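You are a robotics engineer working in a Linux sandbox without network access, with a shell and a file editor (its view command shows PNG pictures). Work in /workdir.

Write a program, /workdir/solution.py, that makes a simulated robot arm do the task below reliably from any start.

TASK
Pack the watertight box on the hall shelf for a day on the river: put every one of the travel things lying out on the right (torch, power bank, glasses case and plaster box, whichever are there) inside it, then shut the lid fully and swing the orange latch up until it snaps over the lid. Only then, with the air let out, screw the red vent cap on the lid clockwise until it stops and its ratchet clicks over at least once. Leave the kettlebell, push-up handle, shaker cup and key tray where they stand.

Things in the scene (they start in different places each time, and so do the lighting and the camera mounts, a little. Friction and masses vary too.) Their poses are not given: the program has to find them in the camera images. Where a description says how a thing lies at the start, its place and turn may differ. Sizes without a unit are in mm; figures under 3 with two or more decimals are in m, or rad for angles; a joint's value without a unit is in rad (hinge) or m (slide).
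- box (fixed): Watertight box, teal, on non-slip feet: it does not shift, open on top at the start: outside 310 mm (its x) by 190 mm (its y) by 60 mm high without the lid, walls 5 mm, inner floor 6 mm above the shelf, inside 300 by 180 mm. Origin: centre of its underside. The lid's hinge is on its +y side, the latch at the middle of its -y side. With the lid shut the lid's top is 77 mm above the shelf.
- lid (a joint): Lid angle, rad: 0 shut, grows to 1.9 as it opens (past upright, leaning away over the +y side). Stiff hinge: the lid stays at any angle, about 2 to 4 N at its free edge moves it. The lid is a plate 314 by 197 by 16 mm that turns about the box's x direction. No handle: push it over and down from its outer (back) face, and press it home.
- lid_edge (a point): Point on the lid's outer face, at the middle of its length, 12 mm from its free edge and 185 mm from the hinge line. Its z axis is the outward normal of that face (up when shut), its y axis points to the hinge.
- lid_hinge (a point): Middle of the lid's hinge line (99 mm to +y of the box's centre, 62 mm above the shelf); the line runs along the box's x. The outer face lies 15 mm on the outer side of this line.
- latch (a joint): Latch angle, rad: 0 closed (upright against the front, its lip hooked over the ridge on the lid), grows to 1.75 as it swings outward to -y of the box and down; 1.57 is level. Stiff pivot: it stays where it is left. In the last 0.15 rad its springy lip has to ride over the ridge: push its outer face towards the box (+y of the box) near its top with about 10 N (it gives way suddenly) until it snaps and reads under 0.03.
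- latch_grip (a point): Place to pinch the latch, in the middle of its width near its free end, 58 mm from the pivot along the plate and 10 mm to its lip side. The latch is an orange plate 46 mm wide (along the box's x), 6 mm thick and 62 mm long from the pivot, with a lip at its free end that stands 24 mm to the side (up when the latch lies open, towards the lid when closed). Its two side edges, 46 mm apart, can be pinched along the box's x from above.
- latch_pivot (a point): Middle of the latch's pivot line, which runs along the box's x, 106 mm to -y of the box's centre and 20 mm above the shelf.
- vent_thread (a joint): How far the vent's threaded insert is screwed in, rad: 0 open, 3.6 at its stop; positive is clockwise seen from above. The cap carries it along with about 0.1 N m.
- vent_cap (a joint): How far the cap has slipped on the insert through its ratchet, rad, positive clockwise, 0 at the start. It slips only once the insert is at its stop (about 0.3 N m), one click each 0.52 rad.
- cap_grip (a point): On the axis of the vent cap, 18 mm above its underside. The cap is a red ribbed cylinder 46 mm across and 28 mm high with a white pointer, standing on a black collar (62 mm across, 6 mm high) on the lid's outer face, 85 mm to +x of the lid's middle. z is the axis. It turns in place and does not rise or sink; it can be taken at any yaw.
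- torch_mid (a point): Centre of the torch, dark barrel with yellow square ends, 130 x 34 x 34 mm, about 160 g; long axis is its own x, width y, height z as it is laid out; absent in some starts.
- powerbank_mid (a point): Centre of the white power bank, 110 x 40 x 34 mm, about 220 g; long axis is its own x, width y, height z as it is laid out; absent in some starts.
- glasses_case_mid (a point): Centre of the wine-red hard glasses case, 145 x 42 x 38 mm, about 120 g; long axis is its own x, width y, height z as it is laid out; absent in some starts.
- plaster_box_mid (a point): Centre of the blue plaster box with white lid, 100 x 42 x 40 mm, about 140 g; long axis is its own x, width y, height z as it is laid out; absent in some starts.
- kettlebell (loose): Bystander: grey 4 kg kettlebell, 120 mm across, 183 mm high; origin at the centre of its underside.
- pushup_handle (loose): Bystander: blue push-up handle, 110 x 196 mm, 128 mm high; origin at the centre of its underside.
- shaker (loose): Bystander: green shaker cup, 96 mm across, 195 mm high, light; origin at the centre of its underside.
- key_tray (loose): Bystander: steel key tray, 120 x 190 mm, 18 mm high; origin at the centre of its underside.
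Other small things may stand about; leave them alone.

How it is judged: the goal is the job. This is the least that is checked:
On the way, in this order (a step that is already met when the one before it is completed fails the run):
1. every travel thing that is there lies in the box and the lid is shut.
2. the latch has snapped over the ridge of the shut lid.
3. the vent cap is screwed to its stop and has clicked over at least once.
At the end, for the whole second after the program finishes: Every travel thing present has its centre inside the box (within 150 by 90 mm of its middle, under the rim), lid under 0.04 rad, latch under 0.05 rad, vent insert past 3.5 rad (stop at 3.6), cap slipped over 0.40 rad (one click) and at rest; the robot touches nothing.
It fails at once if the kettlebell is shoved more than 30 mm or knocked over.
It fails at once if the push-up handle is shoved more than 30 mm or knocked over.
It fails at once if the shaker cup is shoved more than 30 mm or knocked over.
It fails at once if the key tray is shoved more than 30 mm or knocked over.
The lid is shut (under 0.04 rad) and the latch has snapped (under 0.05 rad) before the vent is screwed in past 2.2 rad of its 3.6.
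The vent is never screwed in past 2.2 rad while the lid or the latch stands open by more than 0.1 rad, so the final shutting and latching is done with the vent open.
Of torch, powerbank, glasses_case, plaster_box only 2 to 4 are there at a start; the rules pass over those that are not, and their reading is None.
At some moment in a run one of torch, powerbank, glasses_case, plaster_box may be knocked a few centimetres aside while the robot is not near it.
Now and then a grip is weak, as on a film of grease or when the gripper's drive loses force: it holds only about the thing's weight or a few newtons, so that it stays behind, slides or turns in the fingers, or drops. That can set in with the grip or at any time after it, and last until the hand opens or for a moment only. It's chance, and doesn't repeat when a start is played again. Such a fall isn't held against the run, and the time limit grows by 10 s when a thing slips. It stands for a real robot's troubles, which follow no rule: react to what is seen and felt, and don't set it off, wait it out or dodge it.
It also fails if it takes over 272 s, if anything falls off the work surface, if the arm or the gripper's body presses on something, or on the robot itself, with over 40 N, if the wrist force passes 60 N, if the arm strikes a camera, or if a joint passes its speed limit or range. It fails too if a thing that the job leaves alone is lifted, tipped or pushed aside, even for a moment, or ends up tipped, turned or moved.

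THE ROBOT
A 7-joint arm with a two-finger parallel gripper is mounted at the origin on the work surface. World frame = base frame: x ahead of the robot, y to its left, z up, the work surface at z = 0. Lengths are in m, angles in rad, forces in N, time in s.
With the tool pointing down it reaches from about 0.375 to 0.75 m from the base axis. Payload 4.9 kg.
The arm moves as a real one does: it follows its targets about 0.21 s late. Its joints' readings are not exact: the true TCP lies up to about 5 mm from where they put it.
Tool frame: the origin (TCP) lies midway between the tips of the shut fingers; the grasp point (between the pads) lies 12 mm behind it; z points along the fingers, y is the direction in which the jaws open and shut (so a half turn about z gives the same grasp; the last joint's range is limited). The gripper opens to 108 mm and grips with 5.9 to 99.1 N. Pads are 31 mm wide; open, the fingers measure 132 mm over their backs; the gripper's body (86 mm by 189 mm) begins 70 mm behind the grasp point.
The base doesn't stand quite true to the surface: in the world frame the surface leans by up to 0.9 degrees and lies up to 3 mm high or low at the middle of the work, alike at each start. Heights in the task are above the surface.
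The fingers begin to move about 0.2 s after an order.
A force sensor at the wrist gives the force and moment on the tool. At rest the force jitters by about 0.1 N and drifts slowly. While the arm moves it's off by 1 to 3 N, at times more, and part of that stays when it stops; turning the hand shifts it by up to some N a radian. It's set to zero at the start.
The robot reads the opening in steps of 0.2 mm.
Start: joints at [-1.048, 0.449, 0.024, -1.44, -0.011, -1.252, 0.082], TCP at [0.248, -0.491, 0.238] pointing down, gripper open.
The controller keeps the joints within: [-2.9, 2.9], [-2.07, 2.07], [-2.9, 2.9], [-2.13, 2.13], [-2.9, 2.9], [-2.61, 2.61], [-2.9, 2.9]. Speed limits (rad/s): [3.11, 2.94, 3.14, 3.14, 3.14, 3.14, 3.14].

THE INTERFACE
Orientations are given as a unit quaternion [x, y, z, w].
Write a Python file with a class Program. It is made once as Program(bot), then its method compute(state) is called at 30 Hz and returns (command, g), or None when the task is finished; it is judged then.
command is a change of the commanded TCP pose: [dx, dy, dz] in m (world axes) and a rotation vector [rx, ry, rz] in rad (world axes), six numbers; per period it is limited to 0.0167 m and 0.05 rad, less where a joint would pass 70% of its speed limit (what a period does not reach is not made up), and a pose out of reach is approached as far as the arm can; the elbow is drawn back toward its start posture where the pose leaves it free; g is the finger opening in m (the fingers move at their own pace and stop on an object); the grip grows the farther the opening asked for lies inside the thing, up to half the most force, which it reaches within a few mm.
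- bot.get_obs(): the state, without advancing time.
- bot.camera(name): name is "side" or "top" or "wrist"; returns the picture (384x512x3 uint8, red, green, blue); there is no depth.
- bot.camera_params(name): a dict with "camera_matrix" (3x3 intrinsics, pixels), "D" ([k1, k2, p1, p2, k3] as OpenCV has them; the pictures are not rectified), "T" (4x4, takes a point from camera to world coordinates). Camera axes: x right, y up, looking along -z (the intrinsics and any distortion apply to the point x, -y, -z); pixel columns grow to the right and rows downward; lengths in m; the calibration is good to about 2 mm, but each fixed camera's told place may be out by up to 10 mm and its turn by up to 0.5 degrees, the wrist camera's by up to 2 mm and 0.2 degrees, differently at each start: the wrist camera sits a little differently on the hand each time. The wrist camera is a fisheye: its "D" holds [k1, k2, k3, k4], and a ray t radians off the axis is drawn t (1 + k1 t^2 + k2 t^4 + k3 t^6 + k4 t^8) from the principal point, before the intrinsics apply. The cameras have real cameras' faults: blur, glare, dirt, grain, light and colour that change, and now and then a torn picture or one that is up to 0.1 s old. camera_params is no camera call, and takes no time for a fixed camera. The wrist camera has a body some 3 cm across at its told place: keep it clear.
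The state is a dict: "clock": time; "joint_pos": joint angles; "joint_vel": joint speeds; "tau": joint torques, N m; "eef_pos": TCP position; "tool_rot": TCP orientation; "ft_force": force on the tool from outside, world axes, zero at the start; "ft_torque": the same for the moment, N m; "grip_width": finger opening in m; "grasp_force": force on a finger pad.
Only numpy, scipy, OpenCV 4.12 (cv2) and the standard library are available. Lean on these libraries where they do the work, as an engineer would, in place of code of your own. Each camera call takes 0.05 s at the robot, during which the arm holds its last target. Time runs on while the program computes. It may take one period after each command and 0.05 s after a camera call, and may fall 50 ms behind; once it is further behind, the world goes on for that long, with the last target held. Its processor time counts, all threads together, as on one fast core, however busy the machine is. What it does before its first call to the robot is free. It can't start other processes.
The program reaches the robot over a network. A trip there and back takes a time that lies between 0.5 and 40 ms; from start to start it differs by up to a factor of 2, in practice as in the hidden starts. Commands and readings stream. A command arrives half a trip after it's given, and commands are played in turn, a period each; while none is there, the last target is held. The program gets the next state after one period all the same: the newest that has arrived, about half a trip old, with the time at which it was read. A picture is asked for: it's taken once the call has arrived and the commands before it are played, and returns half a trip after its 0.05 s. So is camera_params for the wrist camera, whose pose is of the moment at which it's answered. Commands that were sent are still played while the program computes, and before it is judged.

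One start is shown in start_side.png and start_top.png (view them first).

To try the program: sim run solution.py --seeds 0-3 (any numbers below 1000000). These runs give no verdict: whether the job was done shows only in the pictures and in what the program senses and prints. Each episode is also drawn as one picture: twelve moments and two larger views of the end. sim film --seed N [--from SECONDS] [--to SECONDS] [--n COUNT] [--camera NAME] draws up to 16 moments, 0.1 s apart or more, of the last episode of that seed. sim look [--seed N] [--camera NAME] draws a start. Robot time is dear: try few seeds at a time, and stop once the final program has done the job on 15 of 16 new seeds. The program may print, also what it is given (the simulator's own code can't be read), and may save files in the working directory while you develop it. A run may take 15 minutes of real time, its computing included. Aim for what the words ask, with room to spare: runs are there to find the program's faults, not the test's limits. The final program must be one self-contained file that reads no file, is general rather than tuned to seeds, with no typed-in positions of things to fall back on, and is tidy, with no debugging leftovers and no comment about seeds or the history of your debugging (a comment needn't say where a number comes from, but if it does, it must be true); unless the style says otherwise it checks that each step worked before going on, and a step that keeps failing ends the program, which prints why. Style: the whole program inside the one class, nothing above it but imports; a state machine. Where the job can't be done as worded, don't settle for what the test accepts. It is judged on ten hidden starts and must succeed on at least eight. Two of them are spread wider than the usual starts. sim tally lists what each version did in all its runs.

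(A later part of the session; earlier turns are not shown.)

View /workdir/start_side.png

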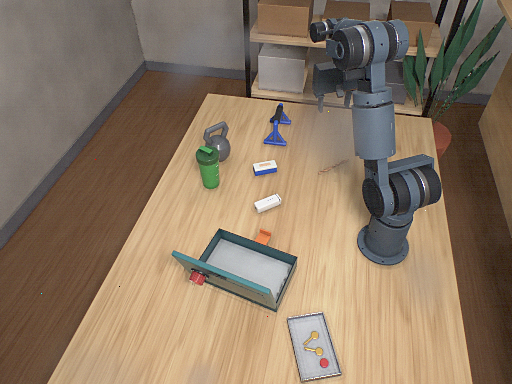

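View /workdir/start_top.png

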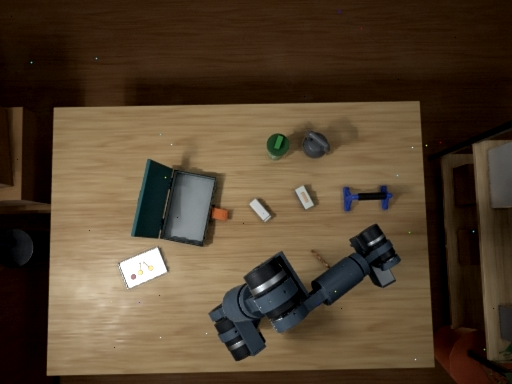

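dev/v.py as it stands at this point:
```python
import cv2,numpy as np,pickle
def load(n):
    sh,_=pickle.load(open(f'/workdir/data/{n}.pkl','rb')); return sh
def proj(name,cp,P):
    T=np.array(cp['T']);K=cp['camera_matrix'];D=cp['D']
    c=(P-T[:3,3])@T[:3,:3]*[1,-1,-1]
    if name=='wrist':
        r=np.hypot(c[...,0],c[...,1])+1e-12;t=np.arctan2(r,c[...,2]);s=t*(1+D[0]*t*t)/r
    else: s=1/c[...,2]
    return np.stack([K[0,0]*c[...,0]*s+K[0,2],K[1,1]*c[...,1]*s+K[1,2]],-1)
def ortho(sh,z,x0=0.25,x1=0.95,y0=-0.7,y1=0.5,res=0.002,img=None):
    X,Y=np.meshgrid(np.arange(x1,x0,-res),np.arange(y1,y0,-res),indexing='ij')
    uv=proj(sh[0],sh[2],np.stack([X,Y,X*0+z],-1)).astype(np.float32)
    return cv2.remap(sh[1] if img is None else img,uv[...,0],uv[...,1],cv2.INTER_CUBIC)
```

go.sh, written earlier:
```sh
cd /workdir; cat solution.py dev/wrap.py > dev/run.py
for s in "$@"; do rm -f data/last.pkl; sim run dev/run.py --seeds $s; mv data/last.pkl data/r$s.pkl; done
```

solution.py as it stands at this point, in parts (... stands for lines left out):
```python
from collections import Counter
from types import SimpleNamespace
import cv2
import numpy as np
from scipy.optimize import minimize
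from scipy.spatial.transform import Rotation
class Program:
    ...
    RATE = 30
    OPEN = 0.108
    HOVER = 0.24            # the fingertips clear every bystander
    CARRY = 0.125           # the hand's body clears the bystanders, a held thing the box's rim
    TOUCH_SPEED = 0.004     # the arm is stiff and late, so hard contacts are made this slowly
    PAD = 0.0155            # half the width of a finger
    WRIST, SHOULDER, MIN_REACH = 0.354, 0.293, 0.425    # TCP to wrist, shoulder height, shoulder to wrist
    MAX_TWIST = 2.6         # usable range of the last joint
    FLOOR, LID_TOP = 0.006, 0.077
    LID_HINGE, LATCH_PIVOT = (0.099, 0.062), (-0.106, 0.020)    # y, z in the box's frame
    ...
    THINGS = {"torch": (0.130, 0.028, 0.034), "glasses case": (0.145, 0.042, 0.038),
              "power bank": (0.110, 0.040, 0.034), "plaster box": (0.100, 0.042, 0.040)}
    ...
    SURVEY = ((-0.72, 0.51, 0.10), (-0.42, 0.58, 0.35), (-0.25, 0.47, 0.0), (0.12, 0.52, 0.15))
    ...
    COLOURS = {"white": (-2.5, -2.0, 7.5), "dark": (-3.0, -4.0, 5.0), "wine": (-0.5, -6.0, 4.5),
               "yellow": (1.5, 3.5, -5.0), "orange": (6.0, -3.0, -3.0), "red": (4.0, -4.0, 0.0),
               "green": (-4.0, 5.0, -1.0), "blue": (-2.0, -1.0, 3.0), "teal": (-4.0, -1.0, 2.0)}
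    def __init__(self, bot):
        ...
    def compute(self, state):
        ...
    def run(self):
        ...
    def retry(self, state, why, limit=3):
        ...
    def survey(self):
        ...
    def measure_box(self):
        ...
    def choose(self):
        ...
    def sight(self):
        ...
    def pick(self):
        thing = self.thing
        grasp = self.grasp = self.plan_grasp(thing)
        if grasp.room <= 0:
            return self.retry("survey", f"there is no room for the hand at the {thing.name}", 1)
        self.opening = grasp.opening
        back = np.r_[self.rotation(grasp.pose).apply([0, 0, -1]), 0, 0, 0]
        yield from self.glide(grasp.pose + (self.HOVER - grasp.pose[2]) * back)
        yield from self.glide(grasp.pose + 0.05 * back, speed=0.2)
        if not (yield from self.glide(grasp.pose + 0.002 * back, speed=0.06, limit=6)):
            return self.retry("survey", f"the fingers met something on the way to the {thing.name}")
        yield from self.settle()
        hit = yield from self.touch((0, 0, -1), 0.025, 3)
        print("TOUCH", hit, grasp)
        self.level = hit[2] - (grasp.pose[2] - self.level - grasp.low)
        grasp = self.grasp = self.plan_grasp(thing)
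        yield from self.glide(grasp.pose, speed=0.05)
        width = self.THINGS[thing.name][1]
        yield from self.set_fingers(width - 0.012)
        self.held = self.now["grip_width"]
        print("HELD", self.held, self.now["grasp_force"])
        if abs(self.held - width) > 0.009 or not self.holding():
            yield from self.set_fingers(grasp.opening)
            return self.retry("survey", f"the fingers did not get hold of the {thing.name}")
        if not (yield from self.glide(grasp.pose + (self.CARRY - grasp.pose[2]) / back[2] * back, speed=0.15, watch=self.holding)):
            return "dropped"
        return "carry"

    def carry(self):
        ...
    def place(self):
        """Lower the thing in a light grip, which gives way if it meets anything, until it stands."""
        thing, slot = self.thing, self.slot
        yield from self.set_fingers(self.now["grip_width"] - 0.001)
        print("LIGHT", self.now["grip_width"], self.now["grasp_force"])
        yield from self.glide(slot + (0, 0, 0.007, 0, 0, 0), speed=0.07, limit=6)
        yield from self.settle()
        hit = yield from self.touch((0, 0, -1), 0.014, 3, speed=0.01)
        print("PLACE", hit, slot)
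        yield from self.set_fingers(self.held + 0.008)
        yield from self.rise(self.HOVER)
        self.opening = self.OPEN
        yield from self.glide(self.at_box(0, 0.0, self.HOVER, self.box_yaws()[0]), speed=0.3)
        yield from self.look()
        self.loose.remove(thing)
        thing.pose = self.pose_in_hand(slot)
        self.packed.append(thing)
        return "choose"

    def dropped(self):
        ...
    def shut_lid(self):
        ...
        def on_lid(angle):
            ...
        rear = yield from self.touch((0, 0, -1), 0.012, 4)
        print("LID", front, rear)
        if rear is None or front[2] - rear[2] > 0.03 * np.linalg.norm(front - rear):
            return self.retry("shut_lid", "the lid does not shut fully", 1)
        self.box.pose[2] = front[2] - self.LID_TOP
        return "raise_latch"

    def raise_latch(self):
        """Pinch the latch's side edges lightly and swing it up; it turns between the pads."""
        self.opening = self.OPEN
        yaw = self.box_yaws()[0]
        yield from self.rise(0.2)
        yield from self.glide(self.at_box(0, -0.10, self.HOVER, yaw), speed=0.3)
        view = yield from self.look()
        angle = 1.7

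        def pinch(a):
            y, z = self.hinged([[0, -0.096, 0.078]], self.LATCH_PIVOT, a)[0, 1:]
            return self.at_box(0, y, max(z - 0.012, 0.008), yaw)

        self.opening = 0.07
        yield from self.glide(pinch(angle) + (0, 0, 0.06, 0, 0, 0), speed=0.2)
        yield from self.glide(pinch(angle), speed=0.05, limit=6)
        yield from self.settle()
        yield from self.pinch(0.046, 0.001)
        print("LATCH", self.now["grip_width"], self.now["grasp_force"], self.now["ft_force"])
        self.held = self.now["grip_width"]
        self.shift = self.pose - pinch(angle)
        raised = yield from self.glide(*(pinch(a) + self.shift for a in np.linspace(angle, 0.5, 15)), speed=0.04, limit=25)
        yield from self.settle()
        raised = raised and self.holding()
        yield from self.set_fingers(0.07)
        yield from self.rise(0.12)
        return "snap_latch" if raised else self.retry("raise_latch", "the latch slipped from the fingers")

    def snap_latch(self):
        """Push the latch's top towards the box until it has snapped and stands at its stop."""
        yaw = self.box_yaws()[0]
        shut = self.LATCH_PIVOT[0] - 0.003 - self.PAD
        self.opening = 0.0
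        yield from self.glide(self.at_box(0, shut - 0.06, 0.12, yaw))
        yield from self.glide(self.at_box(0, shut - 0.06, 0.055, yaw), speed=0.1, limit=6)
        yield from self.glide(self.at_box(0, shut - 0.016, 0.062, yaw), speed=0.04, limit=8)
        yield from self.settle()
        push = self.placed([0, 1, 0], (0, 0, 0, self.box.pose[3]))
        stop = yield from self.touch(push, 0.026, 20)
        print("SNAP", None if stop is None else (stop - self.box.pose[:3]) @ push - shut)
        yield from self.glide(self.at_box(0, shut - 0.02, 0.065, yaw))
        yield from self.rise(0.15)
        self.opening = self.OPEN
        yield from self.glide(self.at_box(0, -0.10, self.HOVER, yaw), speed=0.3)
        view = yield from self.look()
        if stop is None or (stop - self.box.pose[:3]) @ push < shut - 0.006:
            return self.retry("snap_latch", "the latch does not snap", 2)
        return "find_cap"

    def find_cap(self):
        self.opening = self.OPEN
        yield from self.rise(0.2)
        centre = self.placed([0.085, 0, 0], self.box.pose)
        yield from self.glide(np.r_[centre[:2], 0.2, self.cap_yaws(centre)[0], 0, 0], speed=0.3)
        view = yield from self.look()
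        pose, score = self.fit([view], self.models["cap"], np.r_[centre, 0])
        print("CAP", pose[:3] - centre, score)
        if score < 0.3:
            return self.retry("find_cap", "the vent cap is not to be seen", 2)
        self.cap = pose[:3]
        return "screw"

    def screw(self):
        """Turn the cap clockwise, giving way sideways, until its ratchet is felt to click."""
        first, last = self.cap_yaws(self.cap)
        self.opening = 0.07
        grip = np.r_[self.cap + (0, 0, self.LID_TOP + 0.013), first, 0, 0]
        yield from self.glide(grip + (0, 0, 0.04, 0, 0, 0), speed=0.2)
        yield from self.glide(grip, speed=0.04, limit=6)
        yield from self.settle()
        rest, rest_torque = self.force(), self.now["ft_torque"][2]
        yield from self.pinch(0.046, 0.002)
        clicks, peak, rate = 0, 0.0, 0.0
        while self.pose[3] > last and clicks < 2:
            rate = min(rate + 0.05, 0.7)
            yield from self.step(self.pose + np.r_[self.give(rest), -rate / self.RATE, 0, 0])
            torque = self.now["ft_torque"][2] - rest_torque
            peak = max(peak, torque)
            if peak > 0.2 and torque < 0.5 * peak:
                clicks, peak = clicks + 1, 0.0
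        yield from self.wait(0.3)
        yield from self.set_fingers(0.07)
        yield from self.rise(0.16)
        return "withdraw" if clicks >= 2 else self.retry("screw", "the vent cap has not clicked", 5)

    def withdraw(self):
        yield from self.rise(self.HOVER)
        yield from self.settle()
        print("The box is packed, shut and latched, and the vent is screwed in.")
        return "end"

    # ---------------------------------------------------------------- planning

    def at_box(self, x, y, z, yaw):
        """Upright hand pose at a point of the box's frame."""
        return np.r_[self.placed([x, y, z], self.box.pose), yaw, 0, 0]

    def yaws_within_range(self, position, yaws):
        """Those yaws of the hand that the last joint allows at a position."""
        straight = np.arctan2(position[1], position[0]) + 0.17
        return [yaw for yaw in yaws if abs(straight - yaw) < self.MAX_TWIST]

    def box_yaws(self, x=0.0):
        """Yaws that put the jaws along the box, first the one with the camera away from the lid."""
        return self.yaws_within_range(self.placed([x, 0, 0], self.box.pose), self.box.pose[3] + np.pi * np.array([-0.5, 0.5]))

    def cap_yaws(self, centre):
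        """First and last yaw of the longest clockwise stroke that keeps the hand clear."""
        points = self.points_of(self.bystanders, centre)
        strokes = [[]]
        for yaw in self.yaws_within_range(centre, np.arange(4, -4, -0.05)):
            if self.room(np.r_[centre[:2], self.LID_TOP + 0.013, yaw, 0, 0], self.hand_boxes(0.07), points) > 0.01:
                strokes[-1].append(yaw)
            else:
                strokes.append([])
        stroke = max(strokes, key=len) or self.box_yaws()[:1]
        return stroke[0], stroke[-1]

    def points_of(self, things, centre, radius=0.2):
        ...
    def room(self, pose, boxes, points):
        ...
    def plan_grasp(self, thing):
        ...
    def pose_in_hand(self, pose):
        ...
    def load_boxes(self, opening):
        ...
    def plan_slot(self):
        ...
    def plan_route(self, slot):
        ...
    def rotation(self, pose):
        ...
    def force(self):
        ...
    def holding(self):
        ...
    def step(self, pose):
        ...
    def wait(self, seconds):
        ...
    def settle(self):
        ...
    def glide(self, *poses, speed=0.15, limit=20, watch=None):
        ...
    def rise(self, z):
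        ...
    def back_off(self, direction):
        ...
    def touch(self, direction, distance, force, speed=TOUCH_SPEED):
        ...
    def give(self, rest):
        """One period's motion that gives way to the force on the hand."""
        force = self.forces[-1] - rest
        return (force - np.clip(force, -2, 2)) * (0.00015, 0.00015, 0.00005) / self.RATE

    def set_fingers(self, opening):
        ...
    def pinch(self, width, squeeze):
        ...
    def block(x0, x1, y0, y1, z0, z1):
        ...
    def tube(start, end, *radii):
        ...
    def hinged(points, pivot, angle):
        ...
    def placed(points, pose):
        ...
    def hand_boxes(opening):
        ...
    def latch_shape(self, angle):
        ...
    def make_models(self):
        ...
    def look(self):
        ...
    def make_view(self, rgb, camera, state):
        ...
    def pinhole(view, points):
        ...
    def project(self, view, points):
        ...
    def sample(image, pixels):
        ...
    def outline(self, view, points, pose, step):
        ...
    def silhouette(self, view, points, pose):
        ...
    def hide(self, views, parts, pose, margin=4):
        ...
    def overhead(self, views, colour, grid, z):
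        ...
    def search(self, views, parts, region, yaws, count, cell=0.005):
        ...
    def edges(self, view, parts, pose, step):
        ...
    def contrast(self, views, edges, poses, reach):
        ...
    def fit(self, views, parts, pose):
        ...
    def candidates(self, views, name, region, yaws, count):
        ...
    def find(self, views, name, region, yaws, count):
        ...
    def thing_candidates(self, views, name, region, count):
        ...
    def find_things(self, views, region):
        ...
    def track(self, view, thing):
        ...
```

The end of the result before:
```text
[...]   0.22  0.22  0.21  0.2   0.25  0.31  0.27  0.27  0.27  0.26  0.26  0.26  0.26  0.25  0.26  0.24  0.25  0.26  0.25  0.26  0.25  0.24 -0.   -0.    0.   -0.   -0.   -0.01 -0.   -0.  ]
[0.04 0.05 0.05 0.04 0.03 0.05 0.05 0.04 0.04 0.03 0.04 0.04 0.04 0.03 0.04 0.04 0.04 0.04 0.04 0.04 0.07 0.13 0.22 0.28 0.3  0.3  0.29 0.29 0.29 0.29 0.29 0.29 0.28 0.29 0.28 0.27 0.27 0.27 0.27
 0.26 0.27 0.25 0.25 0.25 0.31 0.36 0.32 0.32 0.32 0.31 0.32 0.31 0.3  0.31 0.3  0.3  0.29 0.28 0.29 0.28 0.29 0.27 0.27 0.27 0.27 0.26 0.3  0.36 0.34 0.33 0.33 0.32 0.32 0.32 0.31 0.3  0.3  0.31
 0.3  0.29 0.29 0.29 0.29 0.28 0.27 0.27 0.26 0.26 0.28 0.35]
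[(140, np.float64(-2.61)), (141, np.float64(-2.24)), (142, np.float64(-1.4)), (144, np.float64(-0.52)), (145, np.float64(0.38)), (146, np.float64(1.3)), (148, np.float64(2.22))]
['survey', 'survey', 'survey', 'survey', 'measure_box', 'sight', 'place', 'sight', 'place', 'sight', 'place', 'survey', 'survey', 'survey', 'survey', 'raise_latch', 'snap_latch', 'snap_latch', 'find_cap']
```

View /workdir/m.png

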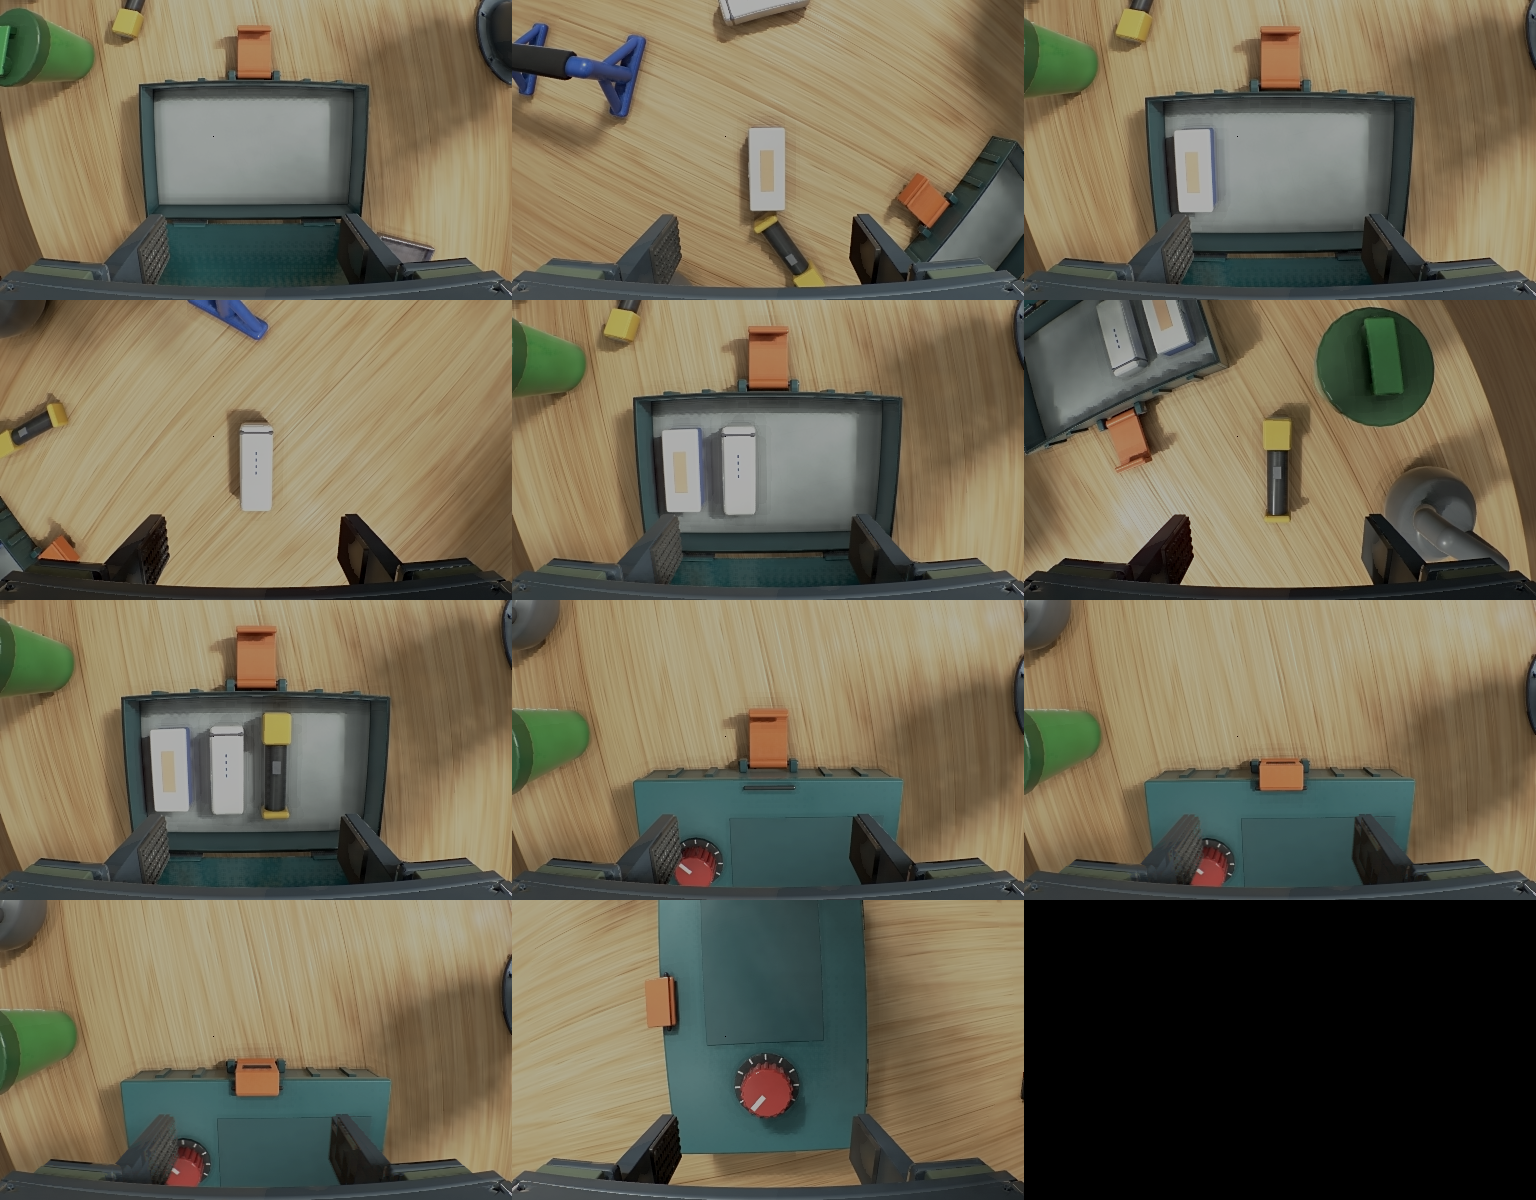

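```bash
cd /workdir; python3 - <<'E'
s=open('solution.py').read()
def rep(a,b,n=1):
    global s
    assert s.count(a)>=1,a
    s=s.replace(a,b)
def between(a,b,new):
    global s
    i=s.index(a);j=s.index(b,i);s=s[:i]+new+s[j:]
rep('''        print("TOUCH", hit, grasp)
        self.level = hit[2] - (grasp.pose[2] - self.level - grasp.low)
''','''        self.level = hit[2] - (grasp.pose[2] - self.level - grasp.low)
        self.box.pose[2] = self.level
        print("TOUCH", hit[:2], self.level, grasp.pose, grasp.room, grasp.shift)
''')
rep('''self.set_fingers(self.now["grip_width"] - 0.001)''','''self.set_fingers(self.now["grip_width"] - 0.0004)''')
between("    def raise_latch","    def find_cap",'''    def raise_latch(self):
        """Pinch the latch's side edges lightly and swing it up; it turns between the pads."""
        self.opening = 0.07
        yaw, lean = self.latch_attitude()

        def on_latch(angle):
            y, z = self.hinged([[0, -0.096, 0.078]], self.LATCH_PIVOT, angle)[0, 1:]
            return self.at_box(0, y, max(z - 0.012, 0.006 + 0.05 * abs(lean)), yaw, 0, lean)

        above = on_latch(1.7) + np.r_[self.rotation(on_latch(1.7)).apply([0, 0, -0.12]), 0, 0, 0]
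        yield from self.rise(above[2])
        yield from self.glide(above, speed=0.2)
        yield from self.glide(on_latch(1.7), speed=0.09, limit=6)
        yield from self.settle()
        rest = self.force()
        yield from self.pinch(0.0455, rest)
        print("LATCH", self.now["grip_width"], self.now["grasp_force"], self.now["ft_force"], self.pose - on_latch(1.7))
        self.held = self.now["grip_width"]
        angles = np.r_[np.linspace(1.7, 0.5, 75), np.full(8, 0.5)]
        for before, after in zip(angles, angles[1:]):
            yield from self.step(self.pose + on_latch(after) - on_latch(before) + self.give(rest))
        raised = self.holding()
        yield from self.set_fingers(0.07)
        yield from self.rise(0.11)
        return "snap_latch" if raised else self.retry("raise_latch", "the latch slipped from the fingers")

    def snap_latch(self):
        """Push the latch home with a fingertip; snapped, it stands 11 mm proud of the lid's front."""
        yaw, lean = self.latch_attitude()
        push = self.placed([0, 1, 0], (0, 0, 0, self.box.pose[3]))

        def tip_at(x, y, z):
            return self.at_box(x, y - self.PAD, z, yaw, 0.2, lean)

        self.opening = 0.0
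        yield from self.glide(tip_at(-0.055, -0.11, 0.11))
        yield from self.glide(tip_at(-0.055, -0.106, 0.066), speed=0.08, limit=6)
        yield from self.settle()
        lid_front = yield from self.touch(push, 0.018, 4, speed=0.008)
        yield from self.glide(tip_at(-0.055, -0.17, 0.06))
        yield from self.glide(tip_at(0, -0.17, 0.06))
        yield from self.glide(tip_at(0, -0.135, 0.066), tip_at(0, -0.123, 0.07), speed=0.05, limit=10)
        yield from self.settle()
        stop = yield from self.touch(push, 0.026, 22, speed=0.006)
        yield from self.glide(tip_at(0, -0.135, 0.07))
        yield from self.rise(0.12)
        print("SNAP", lid_front, stop, (lid_front - stop) @ push, (stop - self.box.pose[:3]) @ push)
        if lid_front is None or stop is None or (lid_front - stop) @ push > 0.0135:
            return self.retry("snap_latch", "the latch does not snap", 2)
        return "find_cap"

''')
between("        rest, rest_torque","    def withdraw",'''        rest, rest_torque = self.force(), self.now["ft_torque"][2]
        yield from self.pinch(0.044, rest)
        torques, jumps, rate, clicked = [], [np.inf], 0.0, False
        while self.pose[3] > last and not (clicked and self.pose[3] < jumps[-1] - 0.1):
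            rate = min(rate + 0.05, 0.7)
            yield from self.step(self.pose + self.give(rest) - (0, 0, 0, rate / self.RATE, 0, 0))
            torques.append(self.now["ft_torque"][2] - rest_torque)
            # The torque jumps up at the stop and again at each tooth of the ratchet.
            if len(torques) > 20 and torques[-1] > max(0.18, min(torques[-4:]) + 0.05) and self.pose[3] < jumps[-1] - 0.35:
                jumps.append(self.pose[3])
                clicked = len(jumps) > 3 and np.allclose(np.diff(jumps[-3:]), -0.52, atol=0.15)
        print("JUMPS", first, jumps, np.median(torques))
        yield from self.wait(0.3)
        yield from self.set_fingers(0.07)
        yield from self.rise(0.13)
        return "withdraw" if clicked else self.retry("screw", "the vent cap has not clicked", 3)

''')
between("    def at_box","    def yaws_within",'''    def at_box(self, x, y, z, yaw, tilt_x=0.0, tilt_y=0.0):
        """Hand pose at a point of the box's frame, tilted about the box's axes."""
        return np.r_[self.placed([x, y, z], self.box.pose), yaw, self.placed([tilt_x, tilt_y, 0], (0, 0, 0, self.box.pose[3]))[:2]]

''')
rep('''    def cap_yaws(''','''    def latch_attitude(self):
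        """The yaw and the least sideways lean that keep the hand clear of the bystanders at the latch."""
        points = self.points_of(self.bystanders, self.placed([0, -0.17, 0], self.box.pose), 0.25)

        def merit(attitude):
            yaw, lean = attitude
            poses = self.at_box(0, -0.165, 0.008, yaw, 0, lean), self.at_box(0, -0.125, 0.06, yaw, 0, lean), self.at_box(0, -0.185, 0.06, yaw, 0.2, lean)
            return min(0.015, *(self.room(pose, self.hand_boxes(0.07), points) for pose in poses)) - 0.02 * abs(lean)

        return max(((yaw, lean) for yaw in self.box_yaws() for lean in np.linspace(-0.3, 0.3, 13)), key=merit)

    def cap_yaws(''')
rep("return (force - np.clip(force, -2, 2)) * (0.00015, 0.00015, 0.00005) / self.RATE","return np.r_[(force - np.clip(force, -1.5, 1.5)) * (0.0004, 0.0004, 0.0001) / self.RATE, 0, 0, 0]")
between("    def pinch","    # -------",'''    def pinch(self, opening, rest):
        """Close slowly on a fixed thing, letting it centre the hand."""
        yield from self.set_fingers(opening + 0.011)
        for self.opening in np.r_[np.linspace(self.opening, opening, 40), np.full(15, opening)]:
            yield from self.step(self.pose + self.give(rest))

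''')
open('solution.py','w').write(s)
E
bash dev/go.sh 1 26
```

```text
seed 1: stopped at 44.66 s: the force at the wrist passed 60 N (44.66 s, 2.23 s of it while the program computed)
  peaks (forces smoothed over 0.04 s; joint_speed as a share of its limit): {'wrist_N': 67.03, 'joint_speed': 0.51}
  printed:
    0.0 survey 
    7.3 measure_box [('box', [0.5749, 0.056, 0.0, 0.0804], 0.68), ('shaker', [0.7629, -0.1022, 0.0, 0.0194], 0.46), ('handle', [0.4958, -0.5769, 0.0, 0.0881], 0.82), ('kettlebell', [0.7029, -0.3276, 0.0, 2.4115], 0.64), ('plaster box', [0.6133, -0.2126, 0.0, 2.6699], 0.83), ('power bank', [0.4877, -0.4185, 0.0, -0.0808], 0.83), ('glasses case', [0.4216, -0.2416, 0.0, 0.4432], 0.69)]
    12.1 sight [('box', [0.578, 0.0568, 0.0, 0.0848], 0.68)]
    14.9 pick [('glasses case', [0.4242, -0.2448, 0.0, 0.4452], 0.7)]
    TOUCH [ 0.4243 -0.245 ] 0.0016028627902519837 [ 0.4242 -0.2448  0.009  -2.6964  0.      0.    ] 0.08778248 -0.0
    HELD 0.041817 49.415876269340515
    22.3 carry 
    25.3 place 
    LIGHT 0.041976 23.8571834564209
    PLACE [0.6786 0.0653 0.0205] [ 0.6786  0.0654  0.0166 -1.486   0.      0.    ]
    31.4 sight 
    34.1 pick [('plaster box', [0.6103, -0.2107, 0.0, 2.6733], 0.77)]
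    TOUCH [ 0.61   -0.2117] 0.003336230158225966 [ 0.6098 -0.2118  0.0147 -0.4683 -0.1606  0.0812] 0.019183738 -0.0
    HELD 0.045314999999999994 45.86820695196366
    40.6 carry 
    43.0 place 
    LIGHT 0.045155999999999995 28.335083701094845
    BUMP [-23.9223   7.859  100.9031] [0.6069 0.059  0.0474]
seed 1 drawn, picture: /workdir/pics/film_24_1.png
1 run
seed 26: ran (89.29 s, 4.3 s of it while the program computed)
  peaks (forces smoothed over 0.04 s; joint_speed as a share of its limit): {'wrist_N': 8.94, 'joint_speed': 0.51}
  printed:
    0.0 survey 
    7.3 measure_box [('box', [0.4468, 0.1281, 0.0, 0.0913], 0.71), ('shaker', [0.9, -0.0213, 0.0, 0.0508], 0.51), ('handle', [0.5524, -0.5428, 0.0, 0.0674], 0.73), ('kettlebell', [0.8555, -0.191, 0.0, 1.5864], 0.44), ('plaster box', [0.4934, -0.1005, 0.0, 0.4293], 0.74), ('power bank', [0.6476, -0.233, 0.0, 0.1159], 0.69), ('glasses case', [0.6136, -0.055, 0.0, 0.1189], 0.64), ('torch', [0.5186, -0.2711, 0.0, 3.5072], 0.58)]
    11.5 sight [('box', [0.4501, 0.1314, 0.0, 0.0928], 0.71)]
    14.3 pick [('torch', [0.5239, -0.2718, 0.0, 3.5104], 0.55)]
    TOUCH [ 0.524 -0.272] 0.002676837112063188 [ 0.5239 -0.2718  0.009  -2.7727 -0.     -0.    ] 0.05998312 0.0
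    HELD 0.025917 49.371453523635864
    21.5 carry 
    25.0 place 
    LIGHT 0.025917 17.965131103992462
    PLACE [0.5597 0.1414 0.0193] [ 0.5596  0.1416  0.0177 -1.478   0.      0.    ]
    31.6 sight 
    34.8 pick [('glasses case', [0.6132, -0.0545, 0.0, 0.1193], 0.62)]
    TOUCH [ 0.6133 -0.0547] 0.004279444566362398 [ 0.6132 -0.0545  0.0117  0.1193  0.      0.    ] 0.032547016 0.0
    HELD 0.041817 49.535624384880066
    42.0 carry 
    45.9 place 
    LIGHT 0.041976 21.803423166275024
    PLACE [0.497  0.1355 0.0192] [ 0.4969  0.1357  0.0193 -1.478   0.      0.    ]
    51.8 sight 
    Trying again: the power bank is not where it was seen.
    55.0 survey [('power bank', [0.6538, -0.2334, 0.0, 0.1277], 0.07)]
    62.9 sight [('box', [0.4501, 0.1314, 0.0043, 0.0928], 0.71), ('shaker', [0.9, -0.0213, 0.0, 0.0508], 0.51), ('handle', [0.5458, -0.5441, 0.0, 0.065], 0.73), ('kettlebell', [0.8555, -0.191, 0.0, 1.5864], 0.44), ('plaster box', [0.493, -0.1009, 0.0, 0.4346], 0.75), ('power bank', [0.6478, -0.2331, 0.0, 0.1149], 0.67)]
    Trying again: the power bank is not where it was seen.
    65.9 survey [('power bank', [0.6478, -0.2331, 0.0, 0.1149], 0.25)]
    73.8 sight [('box', [0.4501, 0.1314, 0.0043, 0.0928], 0.71), ('shaker', [0.9, -0.0213, 0.0, 0.0508], 0.51), ('handle', [0.5463, -0.5439, 0.0, 0.0666], 0.73), ('kettlebell', [0.8555, -0.191, 0.0, 1.5864], 0.44), ('plaster box', [0.4931, -0.1008, 0.0, 0.4337], 0.75), ('power bank', [0.6478, -0.2331, 0.0, 0.1163], 0.67)]
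    Trying again: the power bank is not where it was seen.
    76.8 survey [('power bank', [0.6478, -0.2331, 0.0, 0.1163], 0.25)]
    84.7 sight [('box', [0.4501, 0.1314, 0.0043, 0.0928], 0.71), ('shaker', [0.9, -0.0213, 0.0, 0.0508], 0.51), ('handle', [0.5465, -0.5439, 0.0, 0.0676], 0.73), ('kettlebell', [0.8555, -0.191, 0.0, 1.5864], 0.44), ('plaster box', [0.4931, -0.1008, 0.0, 0.4337], 0.75), ('power bank', [0.6478, -0.2333, 0.0, 0.1145], 0.67)]
    Giving up: the power bank is not where it was seen.
    87.7 end [('power bank', [0.6478, -0.2333, 0.0, 0.1145], 0.25)]
seed 26 drawn, picture: /workdir/pics/film_25_26.png
1 run
mv: cannot stat 'data/last.pkl': No such file or directory
```

```bash
cd /workdir; sim film --seed 1 --from 38 --to 44.66 --n 16 --camera wrist; ls data; python3 -c "
import pickle,numpy as np,cv2
sh,log=pickle.load(open('data/r26.pkl','rb'))
a=[s[1][:300,:,::-1] for s in sh if s[4]!='survey'];a+=[a[0]*0]*3
cv2.imwrite('m.png',np.vstack([np.hstack(a[i:i+3]) for i in range(0,len(a)-3,3)]))"; cp $(ls -t pics/* | head -1) m2.png
```

View /workdir/m.png

View /workdir/m2.png

```text
picture: /workdir/pics/part_0_1.png
a0.pkl
a1.pkl
a2.pkl
a3.pkl
a4.pkl
a5.pkl
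b0.pkl
b1.pkl
b13.pkl
b15.pkl
b18.pkl
b20.pkl
b22.pkl
b23.pkl
b24.pkl
b26.pkl
b29.pkl
b35.pkl
b4.pkl
b8.pkl
hand.pkl
r26.pkl
r4.pkl
```

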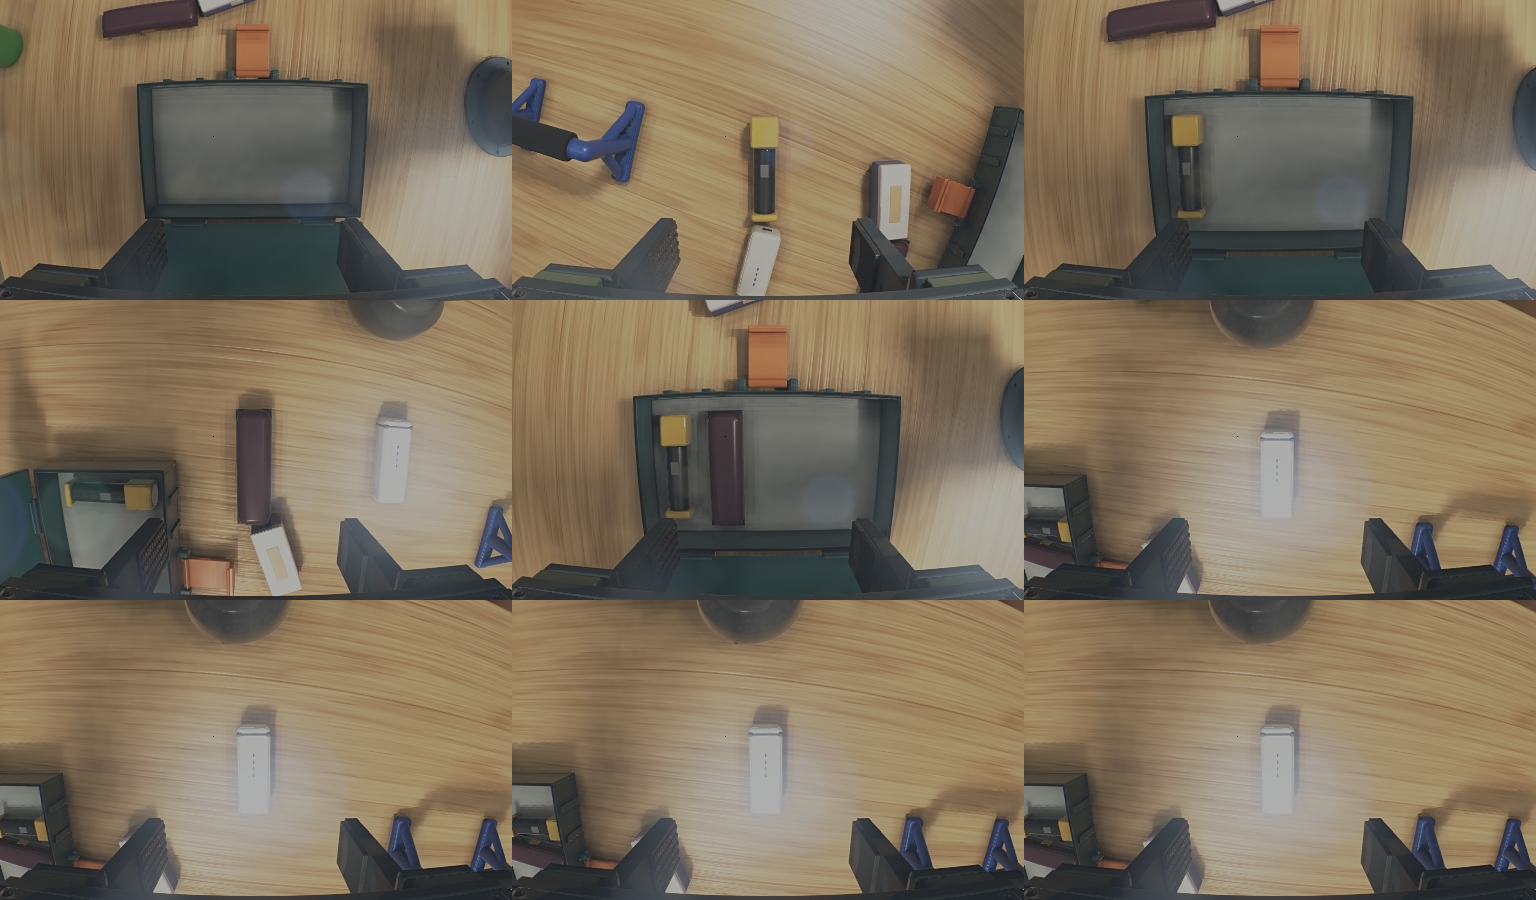

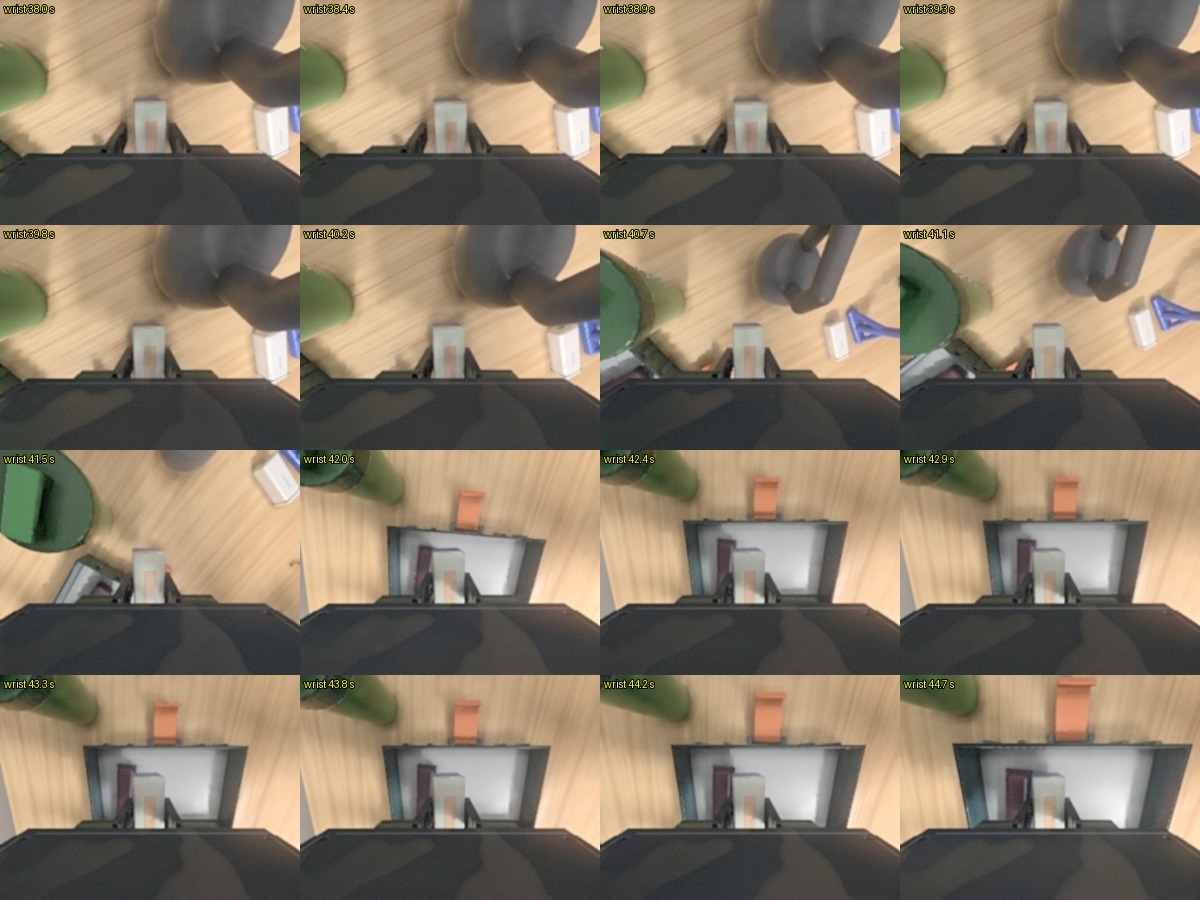

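```bash
cd /workdir; sim film --seed 1 --from 27.5 --to 32 --n 12 --camera wrist;  cp $(ls -t pics/* | head -1) m.png; sim film --seed 1 --from 30 --to 42 --n 12 --camera top;  cp $(ls -t pics/* | head -1) m2.png
```

View /workdir/m.png

View /workdir/m2.png

```text
picture: /workdir/pics/part_1_1.png
picture: /workdir/pics/part_2_1.png
```

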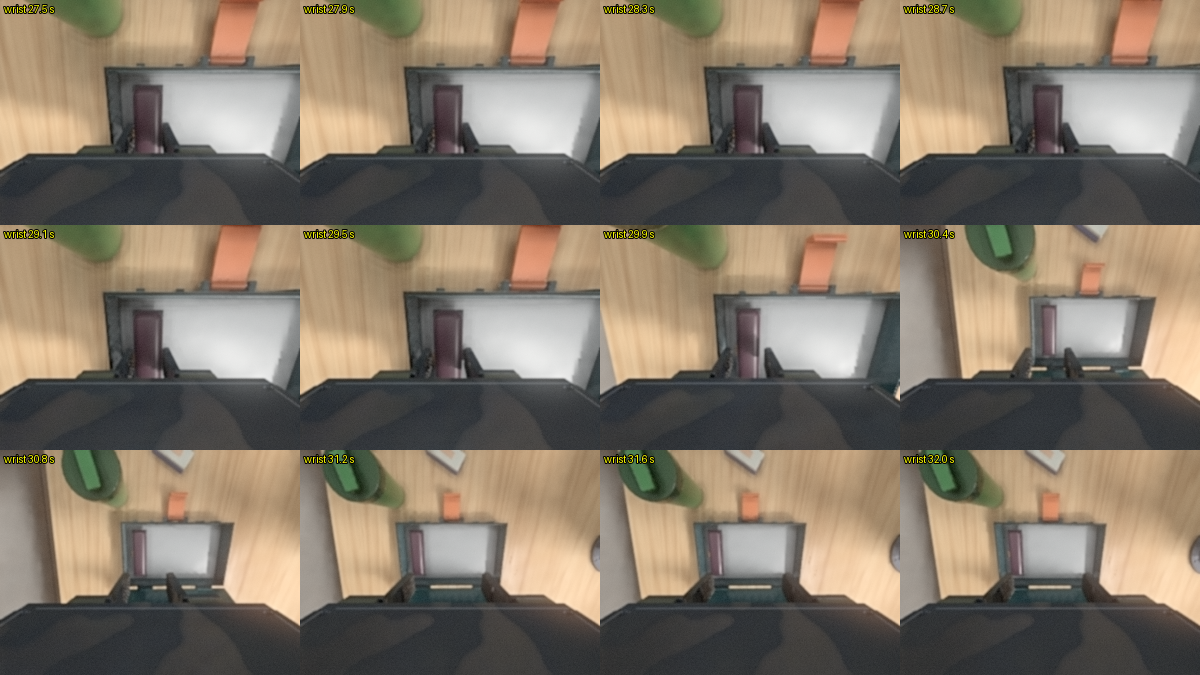

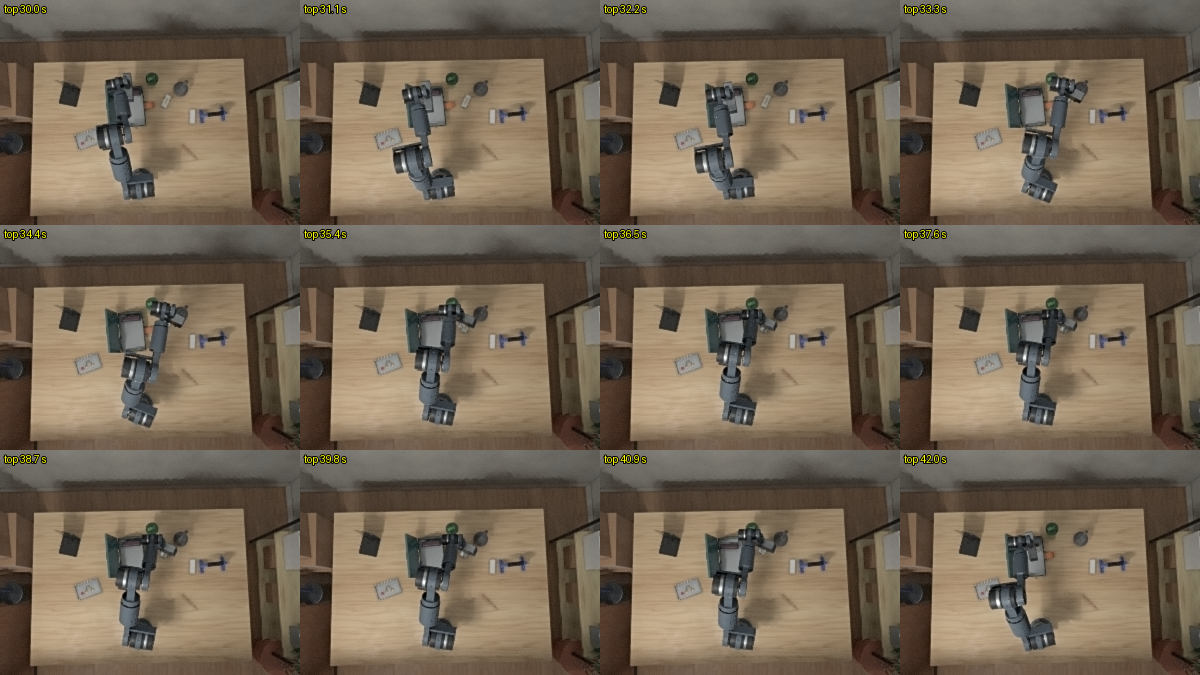

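```bash
cd /workdir; cat > dev/tw.py <<'E'
import sys,time;sys.path[:0]=['dev','.']
from v import *
from solution import Program
from types import SimpleNamespace as N
np.set_printoptions(precision=3,suppress=True,linewidth=200)
class Bot:
    def get_obs(s): return load('b1')[0][3]
P=Program(Bot())
def show(s,name,pose,tag):
    v=P.make_view(*s[1:4]);pose=np.array(pose)
    p,sc=P.fit([v],P.models[name],pose)
    e=P.edges(v,P.models[name],pose,4);px=P.project(v,P.placed(e[0],pose))
    d=(P.sample(v.log,(px-1.8*e[1])[None])-P.sample(v.log,(px+1.8*e[1])[None]))[0]
    print(tag,name,(p-pose)*1000,round(sc,2),np.percentile((d*e[2]).sum(1),[10,30,50,70,90]))
    c=px.mean(0);im=cv2.getRectSubPix(s[1][...,::-1].copy(),(110,110),(float(c[0]),float(c[1])));im=cv2.resize(im,None,fx=3,fy=3,interpolation=cv2.INTER_CUBIC);im=cv2.normalize(im,None,0,255,cv2.NORM_MINMAX)
    for u in P.project(v,P.placed(e[0],p)): cv2.circle(im,tuple(((u-c+54.5)*3+1).round().astype(int).tolist()),1,(0,0,255),-1)
    ims.append(im)
ims=[]
r=load('r26');S=[s for s in r if s[4]=='sight']
show(S[1],'power bank',[0.6478,-0.2331,0,0.115],'glare');show(S[2],'power bank',[0.6478,-0.2331,0,0.115],'glare');show(S[3],'power bank',[0.6478,-0.2331,0,0.115],'glare')
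r=load('r4');S=[s for s in r if s[4]=='place'][-1]
for n,p in S[6]: p[2]=0.009;show(S,n,p,'inbox')
for s in load('b18')[2:5]: show(s,'plaster box',[0.663,-0.335,0,2.5],'b18');
for s in load('b18')[2:5]: show(s,'power bank',[0.534,-0.251,0,0.186],'b18');
ims+=[ims[0]*0]*4
cv2.imwrite('m.png',np.vstack([np.hstack(ims[i:i+4]) for i in range(0,len(ims)-4,4)]))
E
python3 dev/tw.py
```

View /workdir/m.png

```text
glare power bank [ -3.079  -0.419   0.    -10.211] 0.25 [0.214 0.285 0.394 0.469 0.554]
glare power bank [-5.116  0.085  0.    -1.176] 0.23 [0.147 0.242 0.3   0.424 0.606]
glare power bank [-4.244  0.016  0.     1.264] 0.26 [0.094 0.242 0.286 0.431 0.692]
inbox plaster box [  1.83   -0.433   0.    -11.885] 0.59 [0.475 0.669 1.195 3.268 3.665]
inbox power bank [  0.651  -1.101   0.    -16.508] 0.46 [-0.077  0.492  0.986  1.576  1.905]
b18 plaster box [  -4.665   -5.721    0.    -114.759] 0.2 [-0.038  0.001  0.078  0.18   0.959]
b18 plaster box [  -4.429   -4.164    0.    -112.821] 0.21 [-0.141  0.006  0.126  0.351  1.139]
b18 plaster box [ -10.722  -11.773    0.    -190.52 ] 0.17 [-0.012  0.067  0.11   0.198  0.804]
b18 power bank [0.03  0.674 0.    7.419] 0.54 [0.545 0.77  1.554 1.895 2.149]
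b18 power bank [ 0.786  0.509  0.    -0.22 ] 0.53 [0.942 1.083 1.221 1.341 1.433]
b18 power bank [ 0.845 -0.481  0.    -6.648] 0.51 [0.626 0.812 1.261 1.408 1.616]
```

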